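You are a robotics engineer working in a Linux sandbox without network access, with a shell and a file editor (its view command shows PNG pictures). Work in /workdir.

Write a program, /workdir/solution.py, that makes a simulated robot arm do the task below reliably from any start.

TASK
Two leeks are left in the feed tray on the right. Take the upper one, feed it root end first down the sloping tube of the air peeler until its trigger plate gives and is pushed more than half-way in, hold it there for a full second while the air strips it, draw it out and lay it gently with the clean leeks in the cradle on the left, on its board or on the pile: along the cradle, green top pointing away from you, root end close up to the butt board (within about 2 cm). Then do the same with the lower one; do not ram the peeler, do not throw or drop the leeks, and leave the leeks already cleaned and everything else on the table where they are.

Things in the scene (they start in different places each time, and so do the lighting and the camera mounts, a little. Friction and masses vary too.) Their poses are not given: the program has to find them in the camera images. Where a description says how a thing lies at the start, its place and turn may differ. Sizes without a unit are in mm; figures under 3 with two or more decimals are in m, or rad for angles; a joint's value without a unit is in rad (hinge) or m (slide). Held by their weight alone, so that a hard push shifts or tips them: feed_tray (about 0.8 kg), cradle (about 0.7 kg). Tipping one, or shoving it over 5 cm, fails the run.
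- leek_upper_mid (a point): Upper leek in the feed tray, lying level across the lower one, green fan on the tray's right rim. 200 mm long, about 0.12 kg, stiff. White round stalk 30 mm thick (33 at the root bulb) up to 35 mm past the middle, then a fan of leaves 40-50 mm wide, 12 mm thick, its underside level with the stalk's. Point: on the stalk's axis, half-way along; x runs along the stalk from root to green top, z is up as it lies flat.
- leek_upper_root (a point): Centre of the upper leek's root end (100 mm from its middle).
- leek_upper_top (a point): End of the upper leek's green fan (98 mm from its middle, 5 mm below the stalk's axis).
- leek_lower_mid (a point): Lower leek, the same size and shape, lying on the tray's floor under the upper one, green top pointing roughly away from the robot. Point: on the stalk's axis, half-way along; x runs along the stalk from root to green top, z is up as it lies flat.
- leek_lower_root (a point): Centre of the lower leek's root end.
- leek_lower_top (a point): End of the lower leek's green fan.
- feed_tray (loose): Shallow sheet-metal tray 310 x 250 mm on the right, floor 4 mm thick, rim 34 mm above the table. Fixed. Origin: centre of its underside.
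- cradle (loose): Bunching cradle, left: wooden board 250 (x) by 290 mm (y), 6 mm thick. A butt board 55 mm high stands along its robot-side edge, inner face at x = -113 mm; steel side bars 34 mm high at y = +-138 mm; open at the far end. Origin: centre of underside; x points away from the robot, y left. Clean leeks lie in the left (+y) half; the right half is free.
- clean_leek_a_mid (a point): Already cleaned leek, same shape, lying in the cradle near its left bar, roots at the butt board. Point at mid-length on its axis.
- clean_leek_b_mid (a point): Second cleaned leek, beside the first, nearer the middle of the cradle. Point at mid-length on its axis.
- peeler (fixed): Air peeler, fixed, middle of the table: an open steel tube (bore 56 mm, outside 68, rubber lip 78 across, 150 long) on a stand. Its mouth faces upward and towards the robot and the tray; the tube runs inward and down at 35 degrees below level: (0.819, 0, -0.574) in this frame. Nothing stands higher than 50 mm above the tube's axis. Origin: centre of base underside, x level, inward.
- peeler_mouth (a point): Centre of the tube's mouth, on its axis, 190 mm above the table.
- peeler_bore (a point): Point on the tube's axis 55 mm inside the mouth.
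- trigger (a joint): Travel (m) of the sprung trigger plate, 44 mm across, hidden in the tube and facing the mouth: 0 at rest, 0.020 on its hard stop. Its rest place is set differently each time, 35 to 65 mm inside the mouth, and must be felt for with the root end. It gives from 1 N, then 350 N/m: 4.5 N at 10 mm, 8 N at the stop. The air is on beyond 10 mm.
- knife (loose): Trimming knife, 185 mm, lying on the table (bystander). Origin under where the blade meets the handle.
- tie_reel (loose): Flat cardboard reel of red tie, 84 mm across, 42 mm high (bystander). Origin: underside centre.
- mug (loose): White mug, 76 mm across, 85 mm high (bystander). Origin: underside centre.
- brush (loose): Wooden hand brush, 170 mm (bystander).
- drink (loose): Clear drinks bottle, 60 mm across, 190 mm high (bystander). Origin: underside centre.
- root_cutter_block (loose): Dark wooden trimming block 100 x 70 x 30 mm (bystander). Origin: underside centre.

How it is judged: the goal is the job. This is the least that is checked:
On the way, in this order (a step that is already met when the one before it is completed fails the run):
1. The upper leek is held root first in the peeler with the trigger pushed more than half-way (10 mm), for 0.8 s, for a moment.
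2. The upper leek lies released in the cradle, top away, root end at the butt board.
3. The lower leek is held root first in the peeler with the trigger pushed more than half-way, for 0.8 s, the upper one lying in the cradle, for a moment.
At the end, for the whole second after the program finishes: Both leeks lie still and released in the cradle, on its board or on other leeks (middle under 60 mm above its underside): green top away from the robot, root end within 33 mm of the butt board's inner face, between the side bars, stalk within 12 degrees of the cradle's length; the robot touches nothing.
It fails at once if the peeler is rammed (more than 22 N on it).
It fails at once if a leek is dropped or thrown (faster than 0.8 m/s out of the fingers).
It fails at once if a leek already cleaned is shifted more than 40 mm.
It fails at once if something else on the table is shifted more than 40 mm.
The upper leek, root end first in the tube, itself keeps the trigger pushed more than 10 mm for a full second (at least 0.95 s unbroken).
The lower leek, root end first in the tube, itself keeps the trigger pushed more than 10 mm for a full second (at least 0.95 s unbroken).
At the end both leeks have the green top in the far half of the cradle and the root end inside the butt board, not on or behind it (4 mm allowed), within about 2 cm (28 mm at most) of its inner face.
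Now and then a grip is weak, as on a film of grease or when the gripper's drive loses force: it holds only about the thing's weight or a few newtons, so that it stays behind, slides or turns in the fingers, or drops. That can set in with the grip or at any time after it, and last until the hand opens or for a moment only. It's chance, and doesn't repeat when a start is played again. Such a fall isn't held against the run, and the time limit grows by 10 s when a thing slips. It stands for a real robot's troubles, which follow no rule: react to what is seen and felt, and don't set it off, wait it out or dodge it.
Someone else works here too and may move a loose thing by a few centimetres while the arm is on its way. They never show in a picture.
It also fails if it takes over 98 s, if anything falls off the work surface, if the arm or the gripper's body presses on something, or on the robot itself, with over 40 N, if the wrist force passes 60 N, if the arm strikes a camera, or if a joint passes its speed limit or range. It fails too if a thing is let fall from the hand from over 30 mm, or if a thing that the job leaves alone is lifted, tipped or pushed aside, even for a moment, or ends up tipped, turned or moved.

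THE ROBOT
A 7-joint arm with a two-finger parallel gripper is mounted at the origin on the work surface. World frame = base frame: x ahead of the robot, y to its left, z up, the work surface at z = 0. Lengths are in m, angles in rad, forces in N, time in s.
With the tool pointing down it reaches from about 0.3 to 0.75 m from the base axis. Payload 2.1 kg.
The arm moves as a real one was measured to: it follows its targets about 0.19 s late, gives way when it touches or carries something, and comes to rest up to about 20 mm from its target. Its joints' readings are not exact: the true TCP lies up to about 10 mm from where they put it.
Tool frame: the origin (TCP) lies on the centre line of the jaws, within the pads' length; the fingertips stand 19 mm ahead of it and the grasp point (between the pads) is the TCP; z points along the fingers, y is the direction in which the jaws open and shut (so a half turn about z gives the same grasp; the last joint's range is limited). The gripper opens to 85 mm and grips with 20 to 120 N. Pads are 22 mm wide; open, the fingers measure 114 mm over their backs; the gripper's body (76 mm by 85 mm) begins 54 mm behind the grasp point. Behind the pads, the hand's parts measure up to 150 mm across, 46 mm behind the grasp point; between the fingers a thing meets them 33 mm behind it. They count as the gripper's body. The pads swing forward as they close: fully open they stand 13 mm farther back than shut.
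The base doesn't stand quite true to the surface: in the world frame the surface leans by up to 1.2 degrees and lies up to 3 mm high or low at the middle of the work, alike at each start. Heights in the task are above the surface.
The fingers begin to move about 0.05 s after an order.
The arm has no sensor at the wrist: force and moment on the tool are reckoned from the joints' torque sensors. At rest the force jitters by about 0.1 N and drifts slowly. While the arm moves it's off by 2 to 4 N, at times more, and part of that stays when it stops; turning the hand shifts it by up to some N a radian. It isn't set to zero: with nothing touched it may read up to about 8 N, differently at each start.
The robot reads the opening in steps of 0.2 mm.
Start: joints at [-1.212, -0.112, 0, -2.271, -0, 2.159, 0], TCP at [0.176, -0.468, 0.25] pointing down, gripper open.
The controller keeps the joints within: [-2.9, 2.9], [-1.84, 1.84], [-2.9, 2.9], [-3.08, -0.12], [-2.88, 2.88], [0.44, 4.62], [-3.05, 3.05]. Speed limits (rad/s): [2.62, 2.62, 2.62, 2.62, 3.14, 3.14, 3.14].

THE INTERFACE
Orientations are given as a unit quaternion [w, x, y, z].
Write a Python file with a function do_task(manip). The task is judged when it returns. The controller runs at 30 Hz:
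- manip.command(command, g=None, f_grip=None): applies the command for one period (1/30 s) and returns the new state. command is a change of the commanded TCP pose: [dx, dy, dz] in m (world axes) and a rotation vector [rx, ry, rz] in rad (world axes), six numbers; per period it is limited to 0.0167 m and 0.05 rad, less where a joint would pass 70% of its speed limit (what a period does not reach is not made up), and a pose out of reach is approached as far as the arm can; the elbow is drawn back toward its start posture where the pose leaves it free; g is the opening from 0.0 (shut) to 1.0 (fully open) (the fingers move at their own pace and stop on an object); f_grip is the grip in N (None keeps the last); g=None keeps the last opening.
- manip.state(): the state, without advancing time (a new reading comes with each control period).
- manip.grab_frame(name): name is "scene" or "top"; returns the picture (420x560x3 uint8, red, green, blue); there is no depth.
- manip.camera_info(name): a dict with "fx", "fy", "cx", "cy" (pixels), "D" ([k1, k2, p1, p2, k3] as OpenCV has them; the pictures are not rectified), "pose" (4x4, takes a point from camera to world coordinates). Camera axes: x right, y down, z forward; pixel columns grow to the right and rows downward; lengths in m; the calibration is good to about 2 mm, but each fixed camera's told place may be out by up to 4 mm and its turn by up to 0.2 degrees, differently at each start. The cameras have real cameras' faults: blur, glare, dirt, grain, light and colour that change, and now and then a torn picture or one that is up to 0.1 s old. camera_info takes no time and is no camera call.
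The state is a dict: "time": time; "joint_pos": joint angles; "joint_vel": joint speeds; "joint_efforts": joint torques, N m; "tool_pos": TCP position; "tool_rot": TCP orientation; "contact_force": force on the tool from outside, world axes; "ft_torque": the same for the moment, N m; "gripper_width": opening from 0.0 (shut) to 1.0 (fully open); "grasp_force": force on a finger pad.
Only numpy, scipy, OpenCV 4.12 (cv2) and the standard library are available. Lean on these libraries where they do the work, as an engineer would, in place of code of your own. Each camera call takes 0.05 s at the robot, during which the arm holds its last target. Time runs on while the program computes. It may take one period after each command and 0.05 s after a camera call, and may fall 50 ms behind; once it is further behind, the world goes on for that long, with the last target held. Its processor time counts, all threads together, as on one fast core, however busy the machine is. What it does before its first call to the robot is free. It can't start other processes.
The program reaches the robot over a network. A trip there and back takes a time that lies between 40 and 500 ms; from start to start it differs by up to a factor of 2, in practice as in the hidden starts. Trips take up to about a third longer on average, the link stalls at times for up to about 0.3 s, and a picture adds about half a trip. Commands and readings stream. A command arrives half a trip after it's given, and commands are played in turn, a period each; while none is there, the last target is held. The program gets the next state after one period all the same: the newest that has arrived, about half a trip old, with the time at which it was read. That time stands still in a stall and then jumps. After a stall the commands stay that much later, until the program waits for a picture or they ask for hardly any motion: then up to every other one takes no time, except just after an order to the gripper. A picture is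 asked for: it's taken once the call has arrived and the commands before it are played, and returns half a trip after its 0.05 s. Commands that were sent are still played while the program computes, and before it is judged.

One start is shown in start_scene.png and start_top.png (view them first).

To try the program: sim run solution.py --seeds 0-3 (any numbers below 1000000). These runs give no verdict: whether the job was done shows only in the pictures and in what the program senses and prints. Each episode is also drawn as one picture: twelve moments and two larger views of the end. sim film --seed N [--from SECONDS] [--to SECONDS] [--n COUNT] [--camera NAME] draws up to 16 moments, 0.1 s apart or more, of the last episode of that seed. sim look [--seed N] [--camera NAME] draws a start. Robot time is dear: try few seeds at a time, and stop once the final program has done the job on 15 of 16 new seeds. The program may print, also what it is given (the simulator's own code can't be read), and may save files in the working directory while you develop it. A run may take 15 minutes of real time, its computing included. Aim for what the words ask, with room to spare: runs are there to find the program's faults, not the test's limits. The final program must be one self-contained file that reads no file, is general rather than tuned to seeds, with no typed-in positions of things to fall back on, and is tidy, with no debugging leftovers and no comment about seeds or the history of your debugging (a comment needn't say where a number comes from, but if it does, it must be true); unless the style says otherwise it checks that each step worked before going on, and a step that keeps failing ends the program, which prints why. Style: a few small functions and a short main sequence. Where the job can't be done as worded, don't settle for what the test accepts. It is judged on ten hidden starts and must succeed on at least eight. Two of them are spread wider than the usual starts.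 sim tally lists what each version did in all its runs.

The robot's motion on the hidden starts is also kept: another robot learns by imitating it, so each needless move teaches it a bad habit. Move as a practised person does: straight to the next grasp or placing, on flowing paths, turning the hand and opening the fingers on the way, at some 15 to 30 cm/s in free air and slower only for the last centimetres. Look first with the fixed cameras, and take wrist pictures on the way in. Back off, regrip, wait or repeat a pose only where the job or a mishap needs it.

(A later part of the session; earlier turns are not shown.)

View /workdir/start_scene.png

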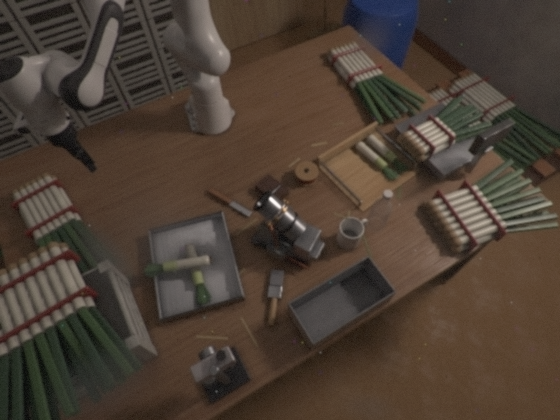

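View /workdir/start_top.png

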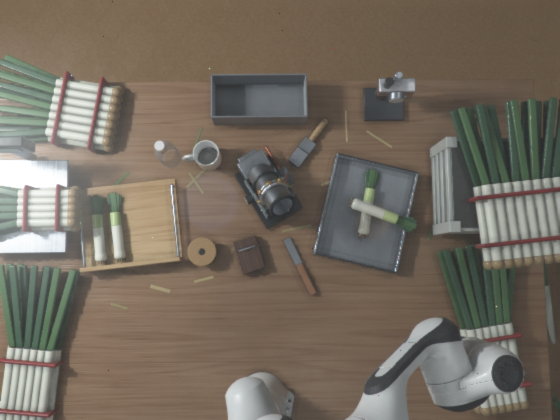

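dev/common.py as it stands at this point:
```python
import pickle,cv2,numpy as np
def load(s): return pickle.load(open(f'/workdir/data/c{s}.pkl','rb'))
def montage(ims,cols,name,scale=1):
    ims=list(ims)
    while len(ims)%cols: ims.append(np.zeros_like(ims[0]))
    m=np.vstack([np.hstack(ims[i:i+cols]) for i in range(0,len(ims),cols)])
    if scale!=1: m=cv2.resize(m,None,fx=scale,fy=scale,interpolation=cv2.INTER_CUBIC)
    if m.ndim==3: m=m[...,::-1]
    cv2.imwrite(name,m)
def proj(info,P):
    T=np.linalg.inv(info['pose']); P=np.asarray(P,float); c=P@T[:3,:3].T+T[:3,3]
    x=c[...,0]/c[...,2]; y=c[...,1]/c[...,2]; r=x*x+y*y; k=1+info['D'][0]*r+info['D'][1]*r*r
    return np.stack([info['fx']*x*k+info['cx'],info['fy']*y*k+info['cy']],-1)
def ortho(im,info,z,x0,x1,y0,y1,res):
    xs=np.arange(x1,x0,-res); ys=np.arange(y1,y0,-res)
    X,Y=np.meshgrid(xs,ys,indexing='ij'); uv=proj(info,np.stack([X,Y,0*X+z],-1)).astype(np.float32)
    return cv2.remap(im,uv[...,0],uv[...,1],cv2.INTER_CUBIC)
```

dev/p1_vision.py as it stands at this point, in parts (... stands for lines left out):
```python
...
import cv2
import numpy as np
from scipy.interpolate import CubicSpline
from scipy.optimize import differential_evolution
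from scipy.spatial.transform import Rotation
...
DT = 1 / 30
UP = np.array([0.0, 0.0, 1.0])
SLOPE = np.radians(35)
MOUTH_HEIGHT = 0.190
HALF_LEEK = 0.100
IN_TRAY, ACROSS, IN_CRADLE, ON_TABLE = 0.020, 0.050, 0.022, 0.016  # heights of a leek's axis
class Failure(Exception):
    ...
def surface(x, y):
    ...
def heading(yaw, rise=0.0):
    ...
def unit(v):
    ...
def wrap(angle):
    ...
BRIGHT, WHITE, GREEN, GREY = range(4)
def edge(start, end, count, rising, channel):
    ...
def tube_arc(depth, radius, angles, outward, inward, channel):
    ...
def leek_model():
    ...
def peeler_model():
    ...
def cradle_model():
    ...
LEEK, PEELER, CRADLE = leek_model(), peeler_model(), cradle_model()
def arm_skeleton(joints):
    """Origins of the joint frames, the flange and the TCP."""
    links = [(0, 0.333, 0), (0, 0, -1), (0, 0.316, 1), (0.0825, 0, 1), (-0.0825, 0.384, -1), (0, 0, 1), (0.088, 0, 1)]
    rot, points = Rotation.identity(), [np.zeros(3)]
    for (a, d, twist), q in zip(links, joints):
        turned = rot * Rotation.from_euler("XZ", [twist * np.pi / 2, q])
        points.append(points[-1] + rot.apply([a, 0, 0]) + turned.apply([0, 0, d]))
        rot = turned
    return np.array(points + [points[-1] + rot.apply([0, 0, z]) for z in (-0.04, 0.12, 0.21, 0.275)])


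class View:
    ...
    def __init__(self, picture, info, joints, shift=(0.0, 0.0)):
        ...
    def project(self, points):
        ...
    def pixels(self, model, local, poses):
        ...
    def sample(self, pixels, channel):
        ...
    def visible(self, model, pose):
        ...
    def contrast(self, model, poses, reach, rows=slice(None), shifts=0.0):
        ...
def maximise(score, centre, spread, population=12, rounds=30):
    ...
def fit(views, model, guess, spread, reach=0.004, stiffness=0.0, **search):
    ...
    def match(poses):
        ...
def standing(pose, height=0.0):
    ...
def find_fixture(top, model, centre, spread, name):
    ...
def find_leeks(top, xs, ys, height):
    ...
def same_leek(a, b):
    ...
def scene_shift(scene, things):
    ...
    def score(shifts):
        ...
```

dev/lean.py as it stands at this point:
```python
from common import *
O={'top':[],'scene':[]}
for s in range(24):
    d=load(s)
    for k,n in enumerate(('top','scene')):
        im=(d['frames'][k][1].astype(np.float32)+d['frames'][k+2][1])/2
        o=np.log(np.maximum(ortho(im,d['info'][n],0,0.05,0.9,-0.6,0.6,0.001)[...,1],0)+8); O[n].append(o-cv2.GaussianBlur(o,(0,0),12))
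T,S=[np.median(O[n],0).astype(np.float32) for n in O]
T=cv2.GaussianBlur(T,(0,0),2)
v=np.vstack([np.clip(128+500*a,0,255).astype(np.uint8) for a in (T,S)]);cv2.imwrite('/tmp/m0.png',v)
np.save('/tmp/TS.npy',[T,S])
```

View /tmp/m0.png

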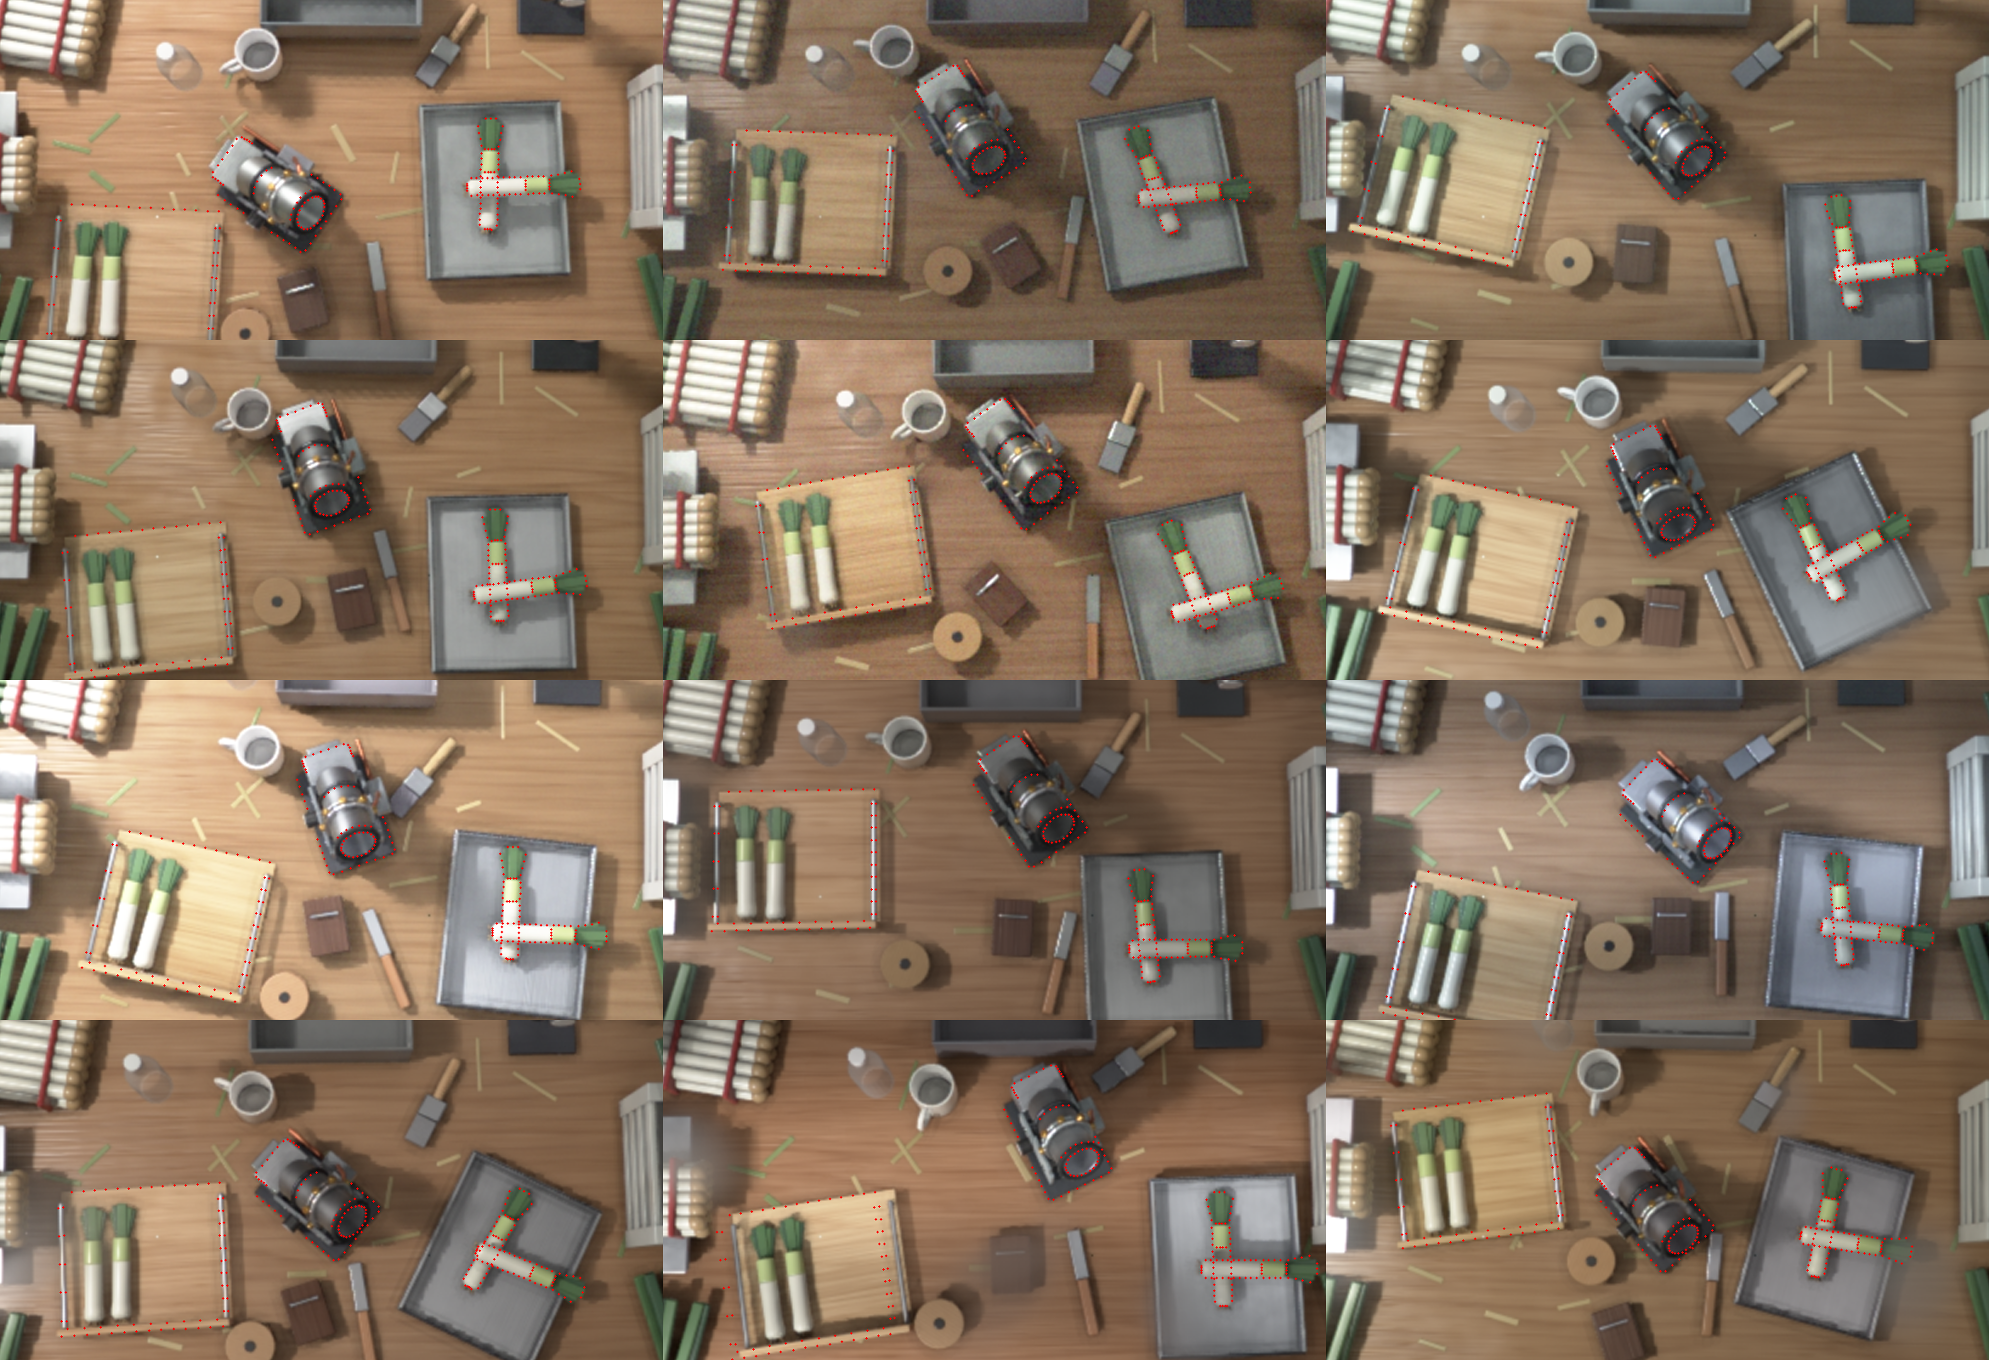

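```bash
cd /workdir/dev; cat > logger.py <<'E'

import pickle as _pk, traceback as _tb
class _Rec:
    def __init__(s,m): s.m=m; s.log=[]; s.frames=[]; s.info={n:m.camera_info(n) for n in('top','scene')}; s.marks=[]; s.state0=m.state()
    def command(s,c,g=None,f_grip=None):
        st=s.m.command(c,g=g,f_grip=f_grip); s.log.append((np.array(c),g,st)); return st
    def state(s): return s.m.state()
    def camera_info(s,n): return s.m.camera_info(n)
    def grab_frame(s,n):
        f=s.m.grab_frame(n); s.frames.append((n,f,s.m.state())); return f
_task=do_task
def do_task(manip):
    global REC
    REC=r=_Rec(manip)
    try: _task(r)
    except Exception: print(_tb.format_exc())
    finally:
        name=f'/workdir/data/run_{int(r.info["top"]["pose"][0,3]*1e8)}.pkl'
        _pk.dump(dict(log=r.log,frames=r.frames,info=r.info,marks=r.marks,s0=r.state0),open(name,'wb')); print(name)
E
cat > go.sh <<'E'
#!/bin/bash
# go.sh program seeds
cd /workdir; sim run $1 --seeds $2 > /tmp/o.txt; python3 - <<'P'
import re,os
t=open('/tmp/o.txt').read()
for blk in re.split(r'(?m)^(?=seed \d+)',t):
    m=re.match(r'seed (\d+):.*?(/workdir/data/run_\S+)',blk,re.S)
    if m: os.replace(m[2],f'/workdir/data/r{m[1]}.pkl')
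print(re.sub(r' *\/workdir/data/run_\S+\n','',t))
P
E
chmod +x go.sh
cat > exp1.py <<'E'
def quat(st): return Rotation.from_quat(st['tool_rot'],scalar_first=True)
def hand(yaw,rise,lean=np.radians(15)):
    return Rotation.from_euler('ZYX',[yaw,-rise+lean,np.pi])
class Arm:
    def __init__(s,m): s.m=m; s.st=m.state(); s.pos=s.st['tool_pos'].copy(); s.rot=quat(s.st)
    def send(s,p,r,g=None,f=None):
        s.st=s.m.command(np.r_[p-s.pos,(r*s.rot.inv()).as_rotvec()],g=g,f_grip=f); s.pos,s.rot=np.array(p),r
    def wait(s,t,g=None,f=None):
        for _ in range(int(t*30)): s.send(s.pos,s.rot,g,f)
    def move(s,p,r,v=.25,g=None):
        p0,r0=s.pos,s.rot;w=(r*r0.inv()).as_rotvec();n=int(30*max(1.5*np.linalg.norm(p-p0)/v,1.5*np.linalg.norm(w)/1.2,.3))
        for i in range(1,n+1):
            u=i/n;u=u*u*(3-2*u);s.send(p0+u*(p-p0),Rotation.from_rotvec(u*w)*r0,g)
    def rep(s,n,p,r): print(n,round(s.st['time'],2),'err',((s.st['tool_pos']-p)*1e3).round(1),np.degrees((quat(s.st)*r.inv()).as_rotvec()).round(1),'F',s.st['contact_force'].round(1),'q',s.st['joint_pos'].round(2),s.st['gripper_width']*85,s.st['grasp_force'])
    def fix(s,n,p,r):
        for k in range(2):
            s.wait(.7);s.rep(n,p,r);s.move(s.pos+p-s.st['tool_pos'],r*quat(s.st).inv()*s.rot)
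        s.wait(.7);s.rep(n,p,r)
    def pics(s): s.m.grab_frame('top');s.m.grab_frame('scene')
def do_task(m):
    A=Arm(m);top=View(m.grab_frame('top'),m.camera_info('top'),A.st['joint_pos']);m.grab_frame('scene')
    pe=find_fixture(top,PEELER,[.54,-.03,0,.55],[.14,.17,0,.75],'p');cr=find_fixture(top,CRADLE,[.48,.34,0,0],[.17,.12,0,.45],'c')
    a,b=[l[0] for l in find_leeks(top,(.25,.78),(-.6,-.15),.035)[:2]]
    if wrap(a[3]-b[3])>0:a,b=b,a
    a=fit([top],LEEK,standing(a,ACROSS),[.008,.008,0,.05,0])[0]
    p=a[:3]+.015*heading(a[3])+.003*UP;r=hand(a[3],0);z=r.apply(UP)
    A.move(p-.07*z,r,g=.8);A.fix('hover',p-.07*z,r);A.pics()
    A.move(A.pos+.07*z,A.rot,.1);A.wait(.7);A.rep('down',p,r);A.wait(1,0,60);A.rep('closed',p,r)
    A.move(A.pos+.18*UP,A.rot);A.wait(.5);A.rep('lift',p+.18*UP,r);A.pics()
    ax=heading(pe[3],-SLOPE);mouth=pe[:3]+.19*UP
    p=mouth-(.115+.03)*ax;r=hand(pe[3]+np.pi,SLOPE);p=p-.003*r.apply(UP)
    A.move(p,r);A.fix('mouth',p,r);A.pics()
    A.wait(.3);f0=A.st['contact_force']
    for i in range(260):
        A.send(A.pos+ax*.02/30,A.rot)
        if np.linalg.norm(A.st['contact_force']-f0)>13:break
    A.wait(1.2);A.rep('in',p,r);A.pics();A.move(A.pos-.13*ax,A.rot,.12)
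    r=hand(cr[3],0);p=cr[:3]+Rotation.from_euler('z',cr[3]).apply([-.001+.015,-.024,.022+.003])
    A.move(A.pos+[0,.1,.03],hand(-1.5,.2));A.move(np.r_[p[:2],.25],r);A.move(p+.06*UP,r);A.fix('cradle',p+.06*UP,r);A.pics()
    A.wait(.3);f0=A.st['contact_force']
    for i in range(120):
        A.send(A.pos-UP*.03/30,A.rot)
        if np.linalg.norm(A.st['contact_force']-f0)>9:break
    A.wait(.5);A.rep('placed',p,r);A.wait(.7,.55);A.move(A.pos+.15*UP,A.rot);A.pics()
E
sed -i 's/(-0.04, 0.12, 0.21, 0.275)/(-0.04, 0.12, 0.21, 0.261)/' p1_vision.py
cat p1_vision.py exp1.py logger.py > e.py; ./go.sh dev/e.py 2-3
```

```text
seed 2: ran (37.6 s, 0.32 s of it while the program computed)
  peaks (forces smoothed over 0.04 s; joint_speed as a share of its limit): {'wrist_N': 13.65, 'joint_speed': 0.58}
  printed:
    hover 3.7 err [-2.8 -1.7 -3.6] [-1.1 -0.7  1.1] F [ 0.3 -1.4 -1.9] q [-0.81  0.67  0.14 -1.48  0.07  1.96  0.65] 68.01492974238876 0.0
    hover 4.69 err [-0.3  0.2 -0. ] [ 0.  -0.   0.1] F [ 0.8 -0.8 -1.3] q [-0.8   0.69  0.12 -1.44  0.1   1.92  0.66] 68.01492974238876 0.0
    hover 5.71 err [0.1 0.  0.2] [-0.   0.  -0.1] F [ 0.6 -0.7 -1.1] q [-0.79  0.69  0.11 -1.44  0.1   1.92  0.66] 68.01492974238876 0.0
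    down 7.97 err [ 1.2 -0.1  1.8] [ 1.1  1.1 -0.2] F [-0.7 -1.2 -2.4] q [-0.77  0.76  0.11 -1.49  0.11  2.02  0.66] 68.01492974238876 0.0
    closed 8.97 err [ 1.6 -0.4  2.2] [ 1.1  1.  -0.2] F [ 0.3 -1.6 -2.2] q [-0.76  0.76  0.1  -1.49  0.11  2.02  0.66] 28.583489461358315 56.736915707588196
    lift 10.52 err [ 4.5 -3.4 -4.4] [-0.1  0.1  0.1] F [-0.2 -1.3 -5.6] q [-0.76  0.56  0.1  -1.37  0.12  1.73  0.7 ] 28.583489461358315 56.82539463043213
    mouth 13.03 err [  5.7   0.4 -10.8] [1.3 0.2 0.8] F [-1.4 -1.3 -3.7] q [-0.25  0.14  0.1  -1.9  -0.27  1.8   2.34] 28.583489461358315 56.9357693195343
    mouth 14.02 err [1.8 0.4 1.7] [ 0. -0.  0.] F [-0.3 -1.3 -5.6] q [-0.21  0.12  0.06 -1.9  -0.28  1.78  2.36] 28.583489461358315 56.93632364273071
    mouth 15.03 err [ 0.3 -0.4  0.5] [-0.1  0.2 -0.1] F [-0.1 -0.6 -4.3] q [-0.18  0.12  0.04 -1.9  -0.28  1.78  2.36] 28.583489461358315 56.93673312664032
    in 20.61 err [ 17.1  23.3 -23.4] [-1.6  1.7 -0.1] F [-10.5  -6.8   5.6] q [-0.06  0.2  -0.04 -1.86 -0.28  1.78  2.41] 28.583489461358315 60.013505816459656
    cradle 28.26 err [-3.   0.6 -7.7] [-0.2  0.8 -1.2] F [-0.   1.8 -3.6] q [ 0.47  0.55  0.13 -1.81  0.07  2.11  0.44] 28.583489461358315 57.11245357990265
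    cradle 29.26 err [ 1.7  0.3 -1.2] [-0.1 -0.3  0.1] F [-0.8  0.9 -4.7] q [ 0.49  0.54  0.11 -1.81  0.07  2.11  0.42] 28.583489461358315 57.04476714134216
    cradle 30.24 err [ 2.3 -0.7 -1.5] [-0.4 -0.5  0.3] F [-1.2  1.1 -4.2] q [ 0.5   0.54  0.09 -1.81  0.07  2.11  0.42] 28.583489461358315 57.029187083244324
    placed 34.3 err [ 0.2 -3.6  2.4] [-0.7 -0.5  0.5] F [-0.6  0.4  4.1] q [ 0.52  0.63  0.07 -1.82  0.07  2.21  0.4 ] 28.583489461358315 59.82927653007209
seed 3: ran (37.65 s, 0.31 s of it while the program computed)
  peaks (forces smoothed over 0.04 s; joint_speed as a share of its limit): {'wrist_N': 13.15, 'joint_speed': 0.55}
  printed:
    hover 3.48 err [-3.1 -1.6 -3.7] [-1.3 -0.4  1.3] F [ 0.6 -0.7 -0.3] q [-0.88  0.71  0.12 -1.41  0.1   1.96  0.74] 68.01492974238876 0.0
    hover 4.47 err [ 0.   0.4 -0. ] [ 0.1 -0.1 -0. ] F [-0.4 -0.2  0.6] q [-0.88  0.73  0.12 -1.38  0.12  1.92  0.76] 68.01492974238876 0.0
    hover 5.47 err [-0.1 -0.1  0.2] [ 0.1 -0.  -0. ] F [-0.2  0.2  0.2] q [-0.87  0.73  0.11 -1.38  0.12  1.92  0.76] 68.01492974238876 0.0
    down 7.62 err [ 1.  -0.2  1.8] [1.2 0.9 0. ] F [ 1.2 -1.1  0.8] q [-0.85  0.8   0.11 -1.42  0.13  2.01  0.76] 68.01492974238876 0.0
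    closed 8.61 err [ 1.3 -0.4  2.1] [ 1.2  0.8 -0.1] F [ 1.1 -1.4  0.5] q [-0.85  0.8   0.11 -1.42  0.13  2.01  0.76] 28.23911007025761 58.54071021080017
    lift 10.19 err [ 4.  -2.6 -2.8] [ 0.1  0.  -0.1] F [ 1.3 -0.2 -1.2] q [-0.85  0.6   0.11 -1.3   0.13  1.72  0.8 ] 28.23911007025761 58.7083375453949
    mouth 12.72 err [ 8.5 -0.1 -8.6] [ 1.4 -0.   0.8] F [ 1.1 -1.9 -2. ] q [-0.43  0.05  0.11 -2.01 -0.26  1.82  2.36] 28.23911007025761 58.83864998817444
    mouth 13.72 err [-0.  -0.5  0.4] [ 0.   0.1 -0.1] F [ 1.9 -1.2 -2.5] q [-0.4   0.02  0.08 -2.03 -0.27  1.8   2.38] 28.23911007025761 58.83481800556183
    mouth 14.72 err [-0.4  0.  -0.3] [ 0.   0.2 -0.1] F [ 1.3 -1.3 -2. ] q [-0.38  0.02  0.06 -2.03 -0.27  1.8   2.38] 28.23911007025761 58.82974863052368
    in 20.54 err [ 21.7  21.8 -25.6] [-1.1  1.7  0.1] F [-8.5 -5.4  8.6] q [-0.26  0.1  -0.01 -1.99 -0.28  1.81  2.45] 28.23911007025761 59.84803855419159
    cradle 28.27 err [-2.9  1.1 -7.1] [-0.1  0.9 -1.2] F [-1.  -1.   0.1] q [ 0.33  0.49  0.12 -1.91  0.1   2.16  0.49] 28.23911007025761 58.72725784778595
    cradle 29.26 err [ 1.3  0.6 -1.4] [ 0.  -0.1 -0. ] F [-0.8  0.4 -1.9] q [ 0.35  0.48  0.1  -1.91  0.1   2.16  0.47] 28.23911007025761 58.70020508766174
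    cradle 30.27 err [ 1.9 -0.2 -1.1] [-0.2 -0.3  0.2] F [-0.3  0.8 -0.9] q [ 0.36  0.48  0.09 -1.91  0.1   2.16  0.46] 28.23911007025761 58.70594322681427
    placed 34.36 err [-0.4 -2.9  2. ] [-0.6 -0.4  0.4] F [-1.6 -0.6 12.1] q [ 0.38  0.58  0.08 -1.92  0.1   2.27  0.45] 28.23911007025761 64.09829948097467
seed 2 drawn, picture: /workdir/pics/film_26_2.png
seed 3 drawn, picture: /workdir/pics/film_26_3.png
2 run
```

```bash
cd /workdir/dev; python3 -c "import matplotlib" ; cat > plot.py <<'E'
from common import *
import sys
def run(s): return pickle.load(open(f'/workdir/data/r{s}.pkl','rb'))
def series(d):
    S=[l[2] for l in d['log']];g=lambda k:np.array([s[k] for s in S])
    return g('time'),d['s0']['tool_pos']+np.cumsum([l[0][:3] for l in d['log']],0),g('tool_pos'),g('contact_force'),g('ft_torque'),g('gripper_width')*85,g('grasp_force'),g('joint_pos')
def panel(t,Y,name,W=1800,H=240):
    im=np.full((H,W,3),255,np.uint8);Y=Y.reshape(len(t),-1);lo,hi=Y.min(),Y.max()+1e-9
    X=((t-t[0])/(t[-1]-t[0])*(W-1)).astype(int);f=lambda y:(H-5-(y-lo)/(hi-lo)*(H-10))
    for k in range(int(t[0])+1,int(t[-1])+1):
        x=int((k-t[0])/(t[-1]-t[0])*(W-1));cv2.line(im,(x,0),(x,H),(225,)*3);cv2.putText(im,str(k),(x,H-3),0,.35,(0,0,0))
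    st=10**np.floor(np.log10((hi-lo)/2));st*=2 if (hi-lo)/st>10 else 1
    for y in np.arange(np.ceil(lo/st)*st,hi,st): cv2.line(im,(0,int(f(y))),(W,int(f(y))),(225,)*3);cv2.putText(im,f'{y:.3g}',(0,int(f(y))),0,.35,(0,0,0))
    for y,c in zip(Y.T,[(220,0,0),(0,160,0),(0,0,220),(0,0,0),(200,0,200),(0,180,180),(200,150,0)]): cv2.polylines(im,[np.c_[X,f(y)].astype(np.int32)],False,c,1,cv2.LINE_AA)
    cv2.putText(im,name,(50,14),0,.5,(0,0,0));return im
if __name__=='__main__':
    t,c,p,F,M,w,gf,q=series(run(sys.argv[1]));a,b=map(float,sys.argv[2:4]) if len(sys.argv)>2 else (0,999);k=(t>a)&(t<b)
    montage([panel(t[k],Y[k],n) for Y,n in [(p*1e3,'pos'),(np.clip((p-c)*1e3,-50,50),'pos-cmd'),(F,'F'),(M,'M'),(np.c_[w,gf],'w,gf'),(q,'q')]],1,'/tmp/p.png')
E
python3 plot.py 2; python3 - <<'E'
from plot import *
ims=[]
for s in (2,3):
    d=run(s)
    for n,f,st in d['frames'][2:12]:
        u,v=proj(d['info'][n],st['tool_pos']);ims.append(cv2.getRectSubPix(f,(130,130),(u,v)))
montage([ims[i] for i in list(range(0,10,2))+list(range(1,10,2))+list(range(10,20,2))+list(range(11,20,2))],5,'/tmp/m0.png',3)
E
```

View /tmp/p.png

View /tmp/m0.png

View /workdir/pics/film_26_2.png

```text
Traceback (most recent call last):
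  File "<string>", line 1, in <module>
    import matplotlib
ModuleNotFoundError: No module named 'matplotlib'
```

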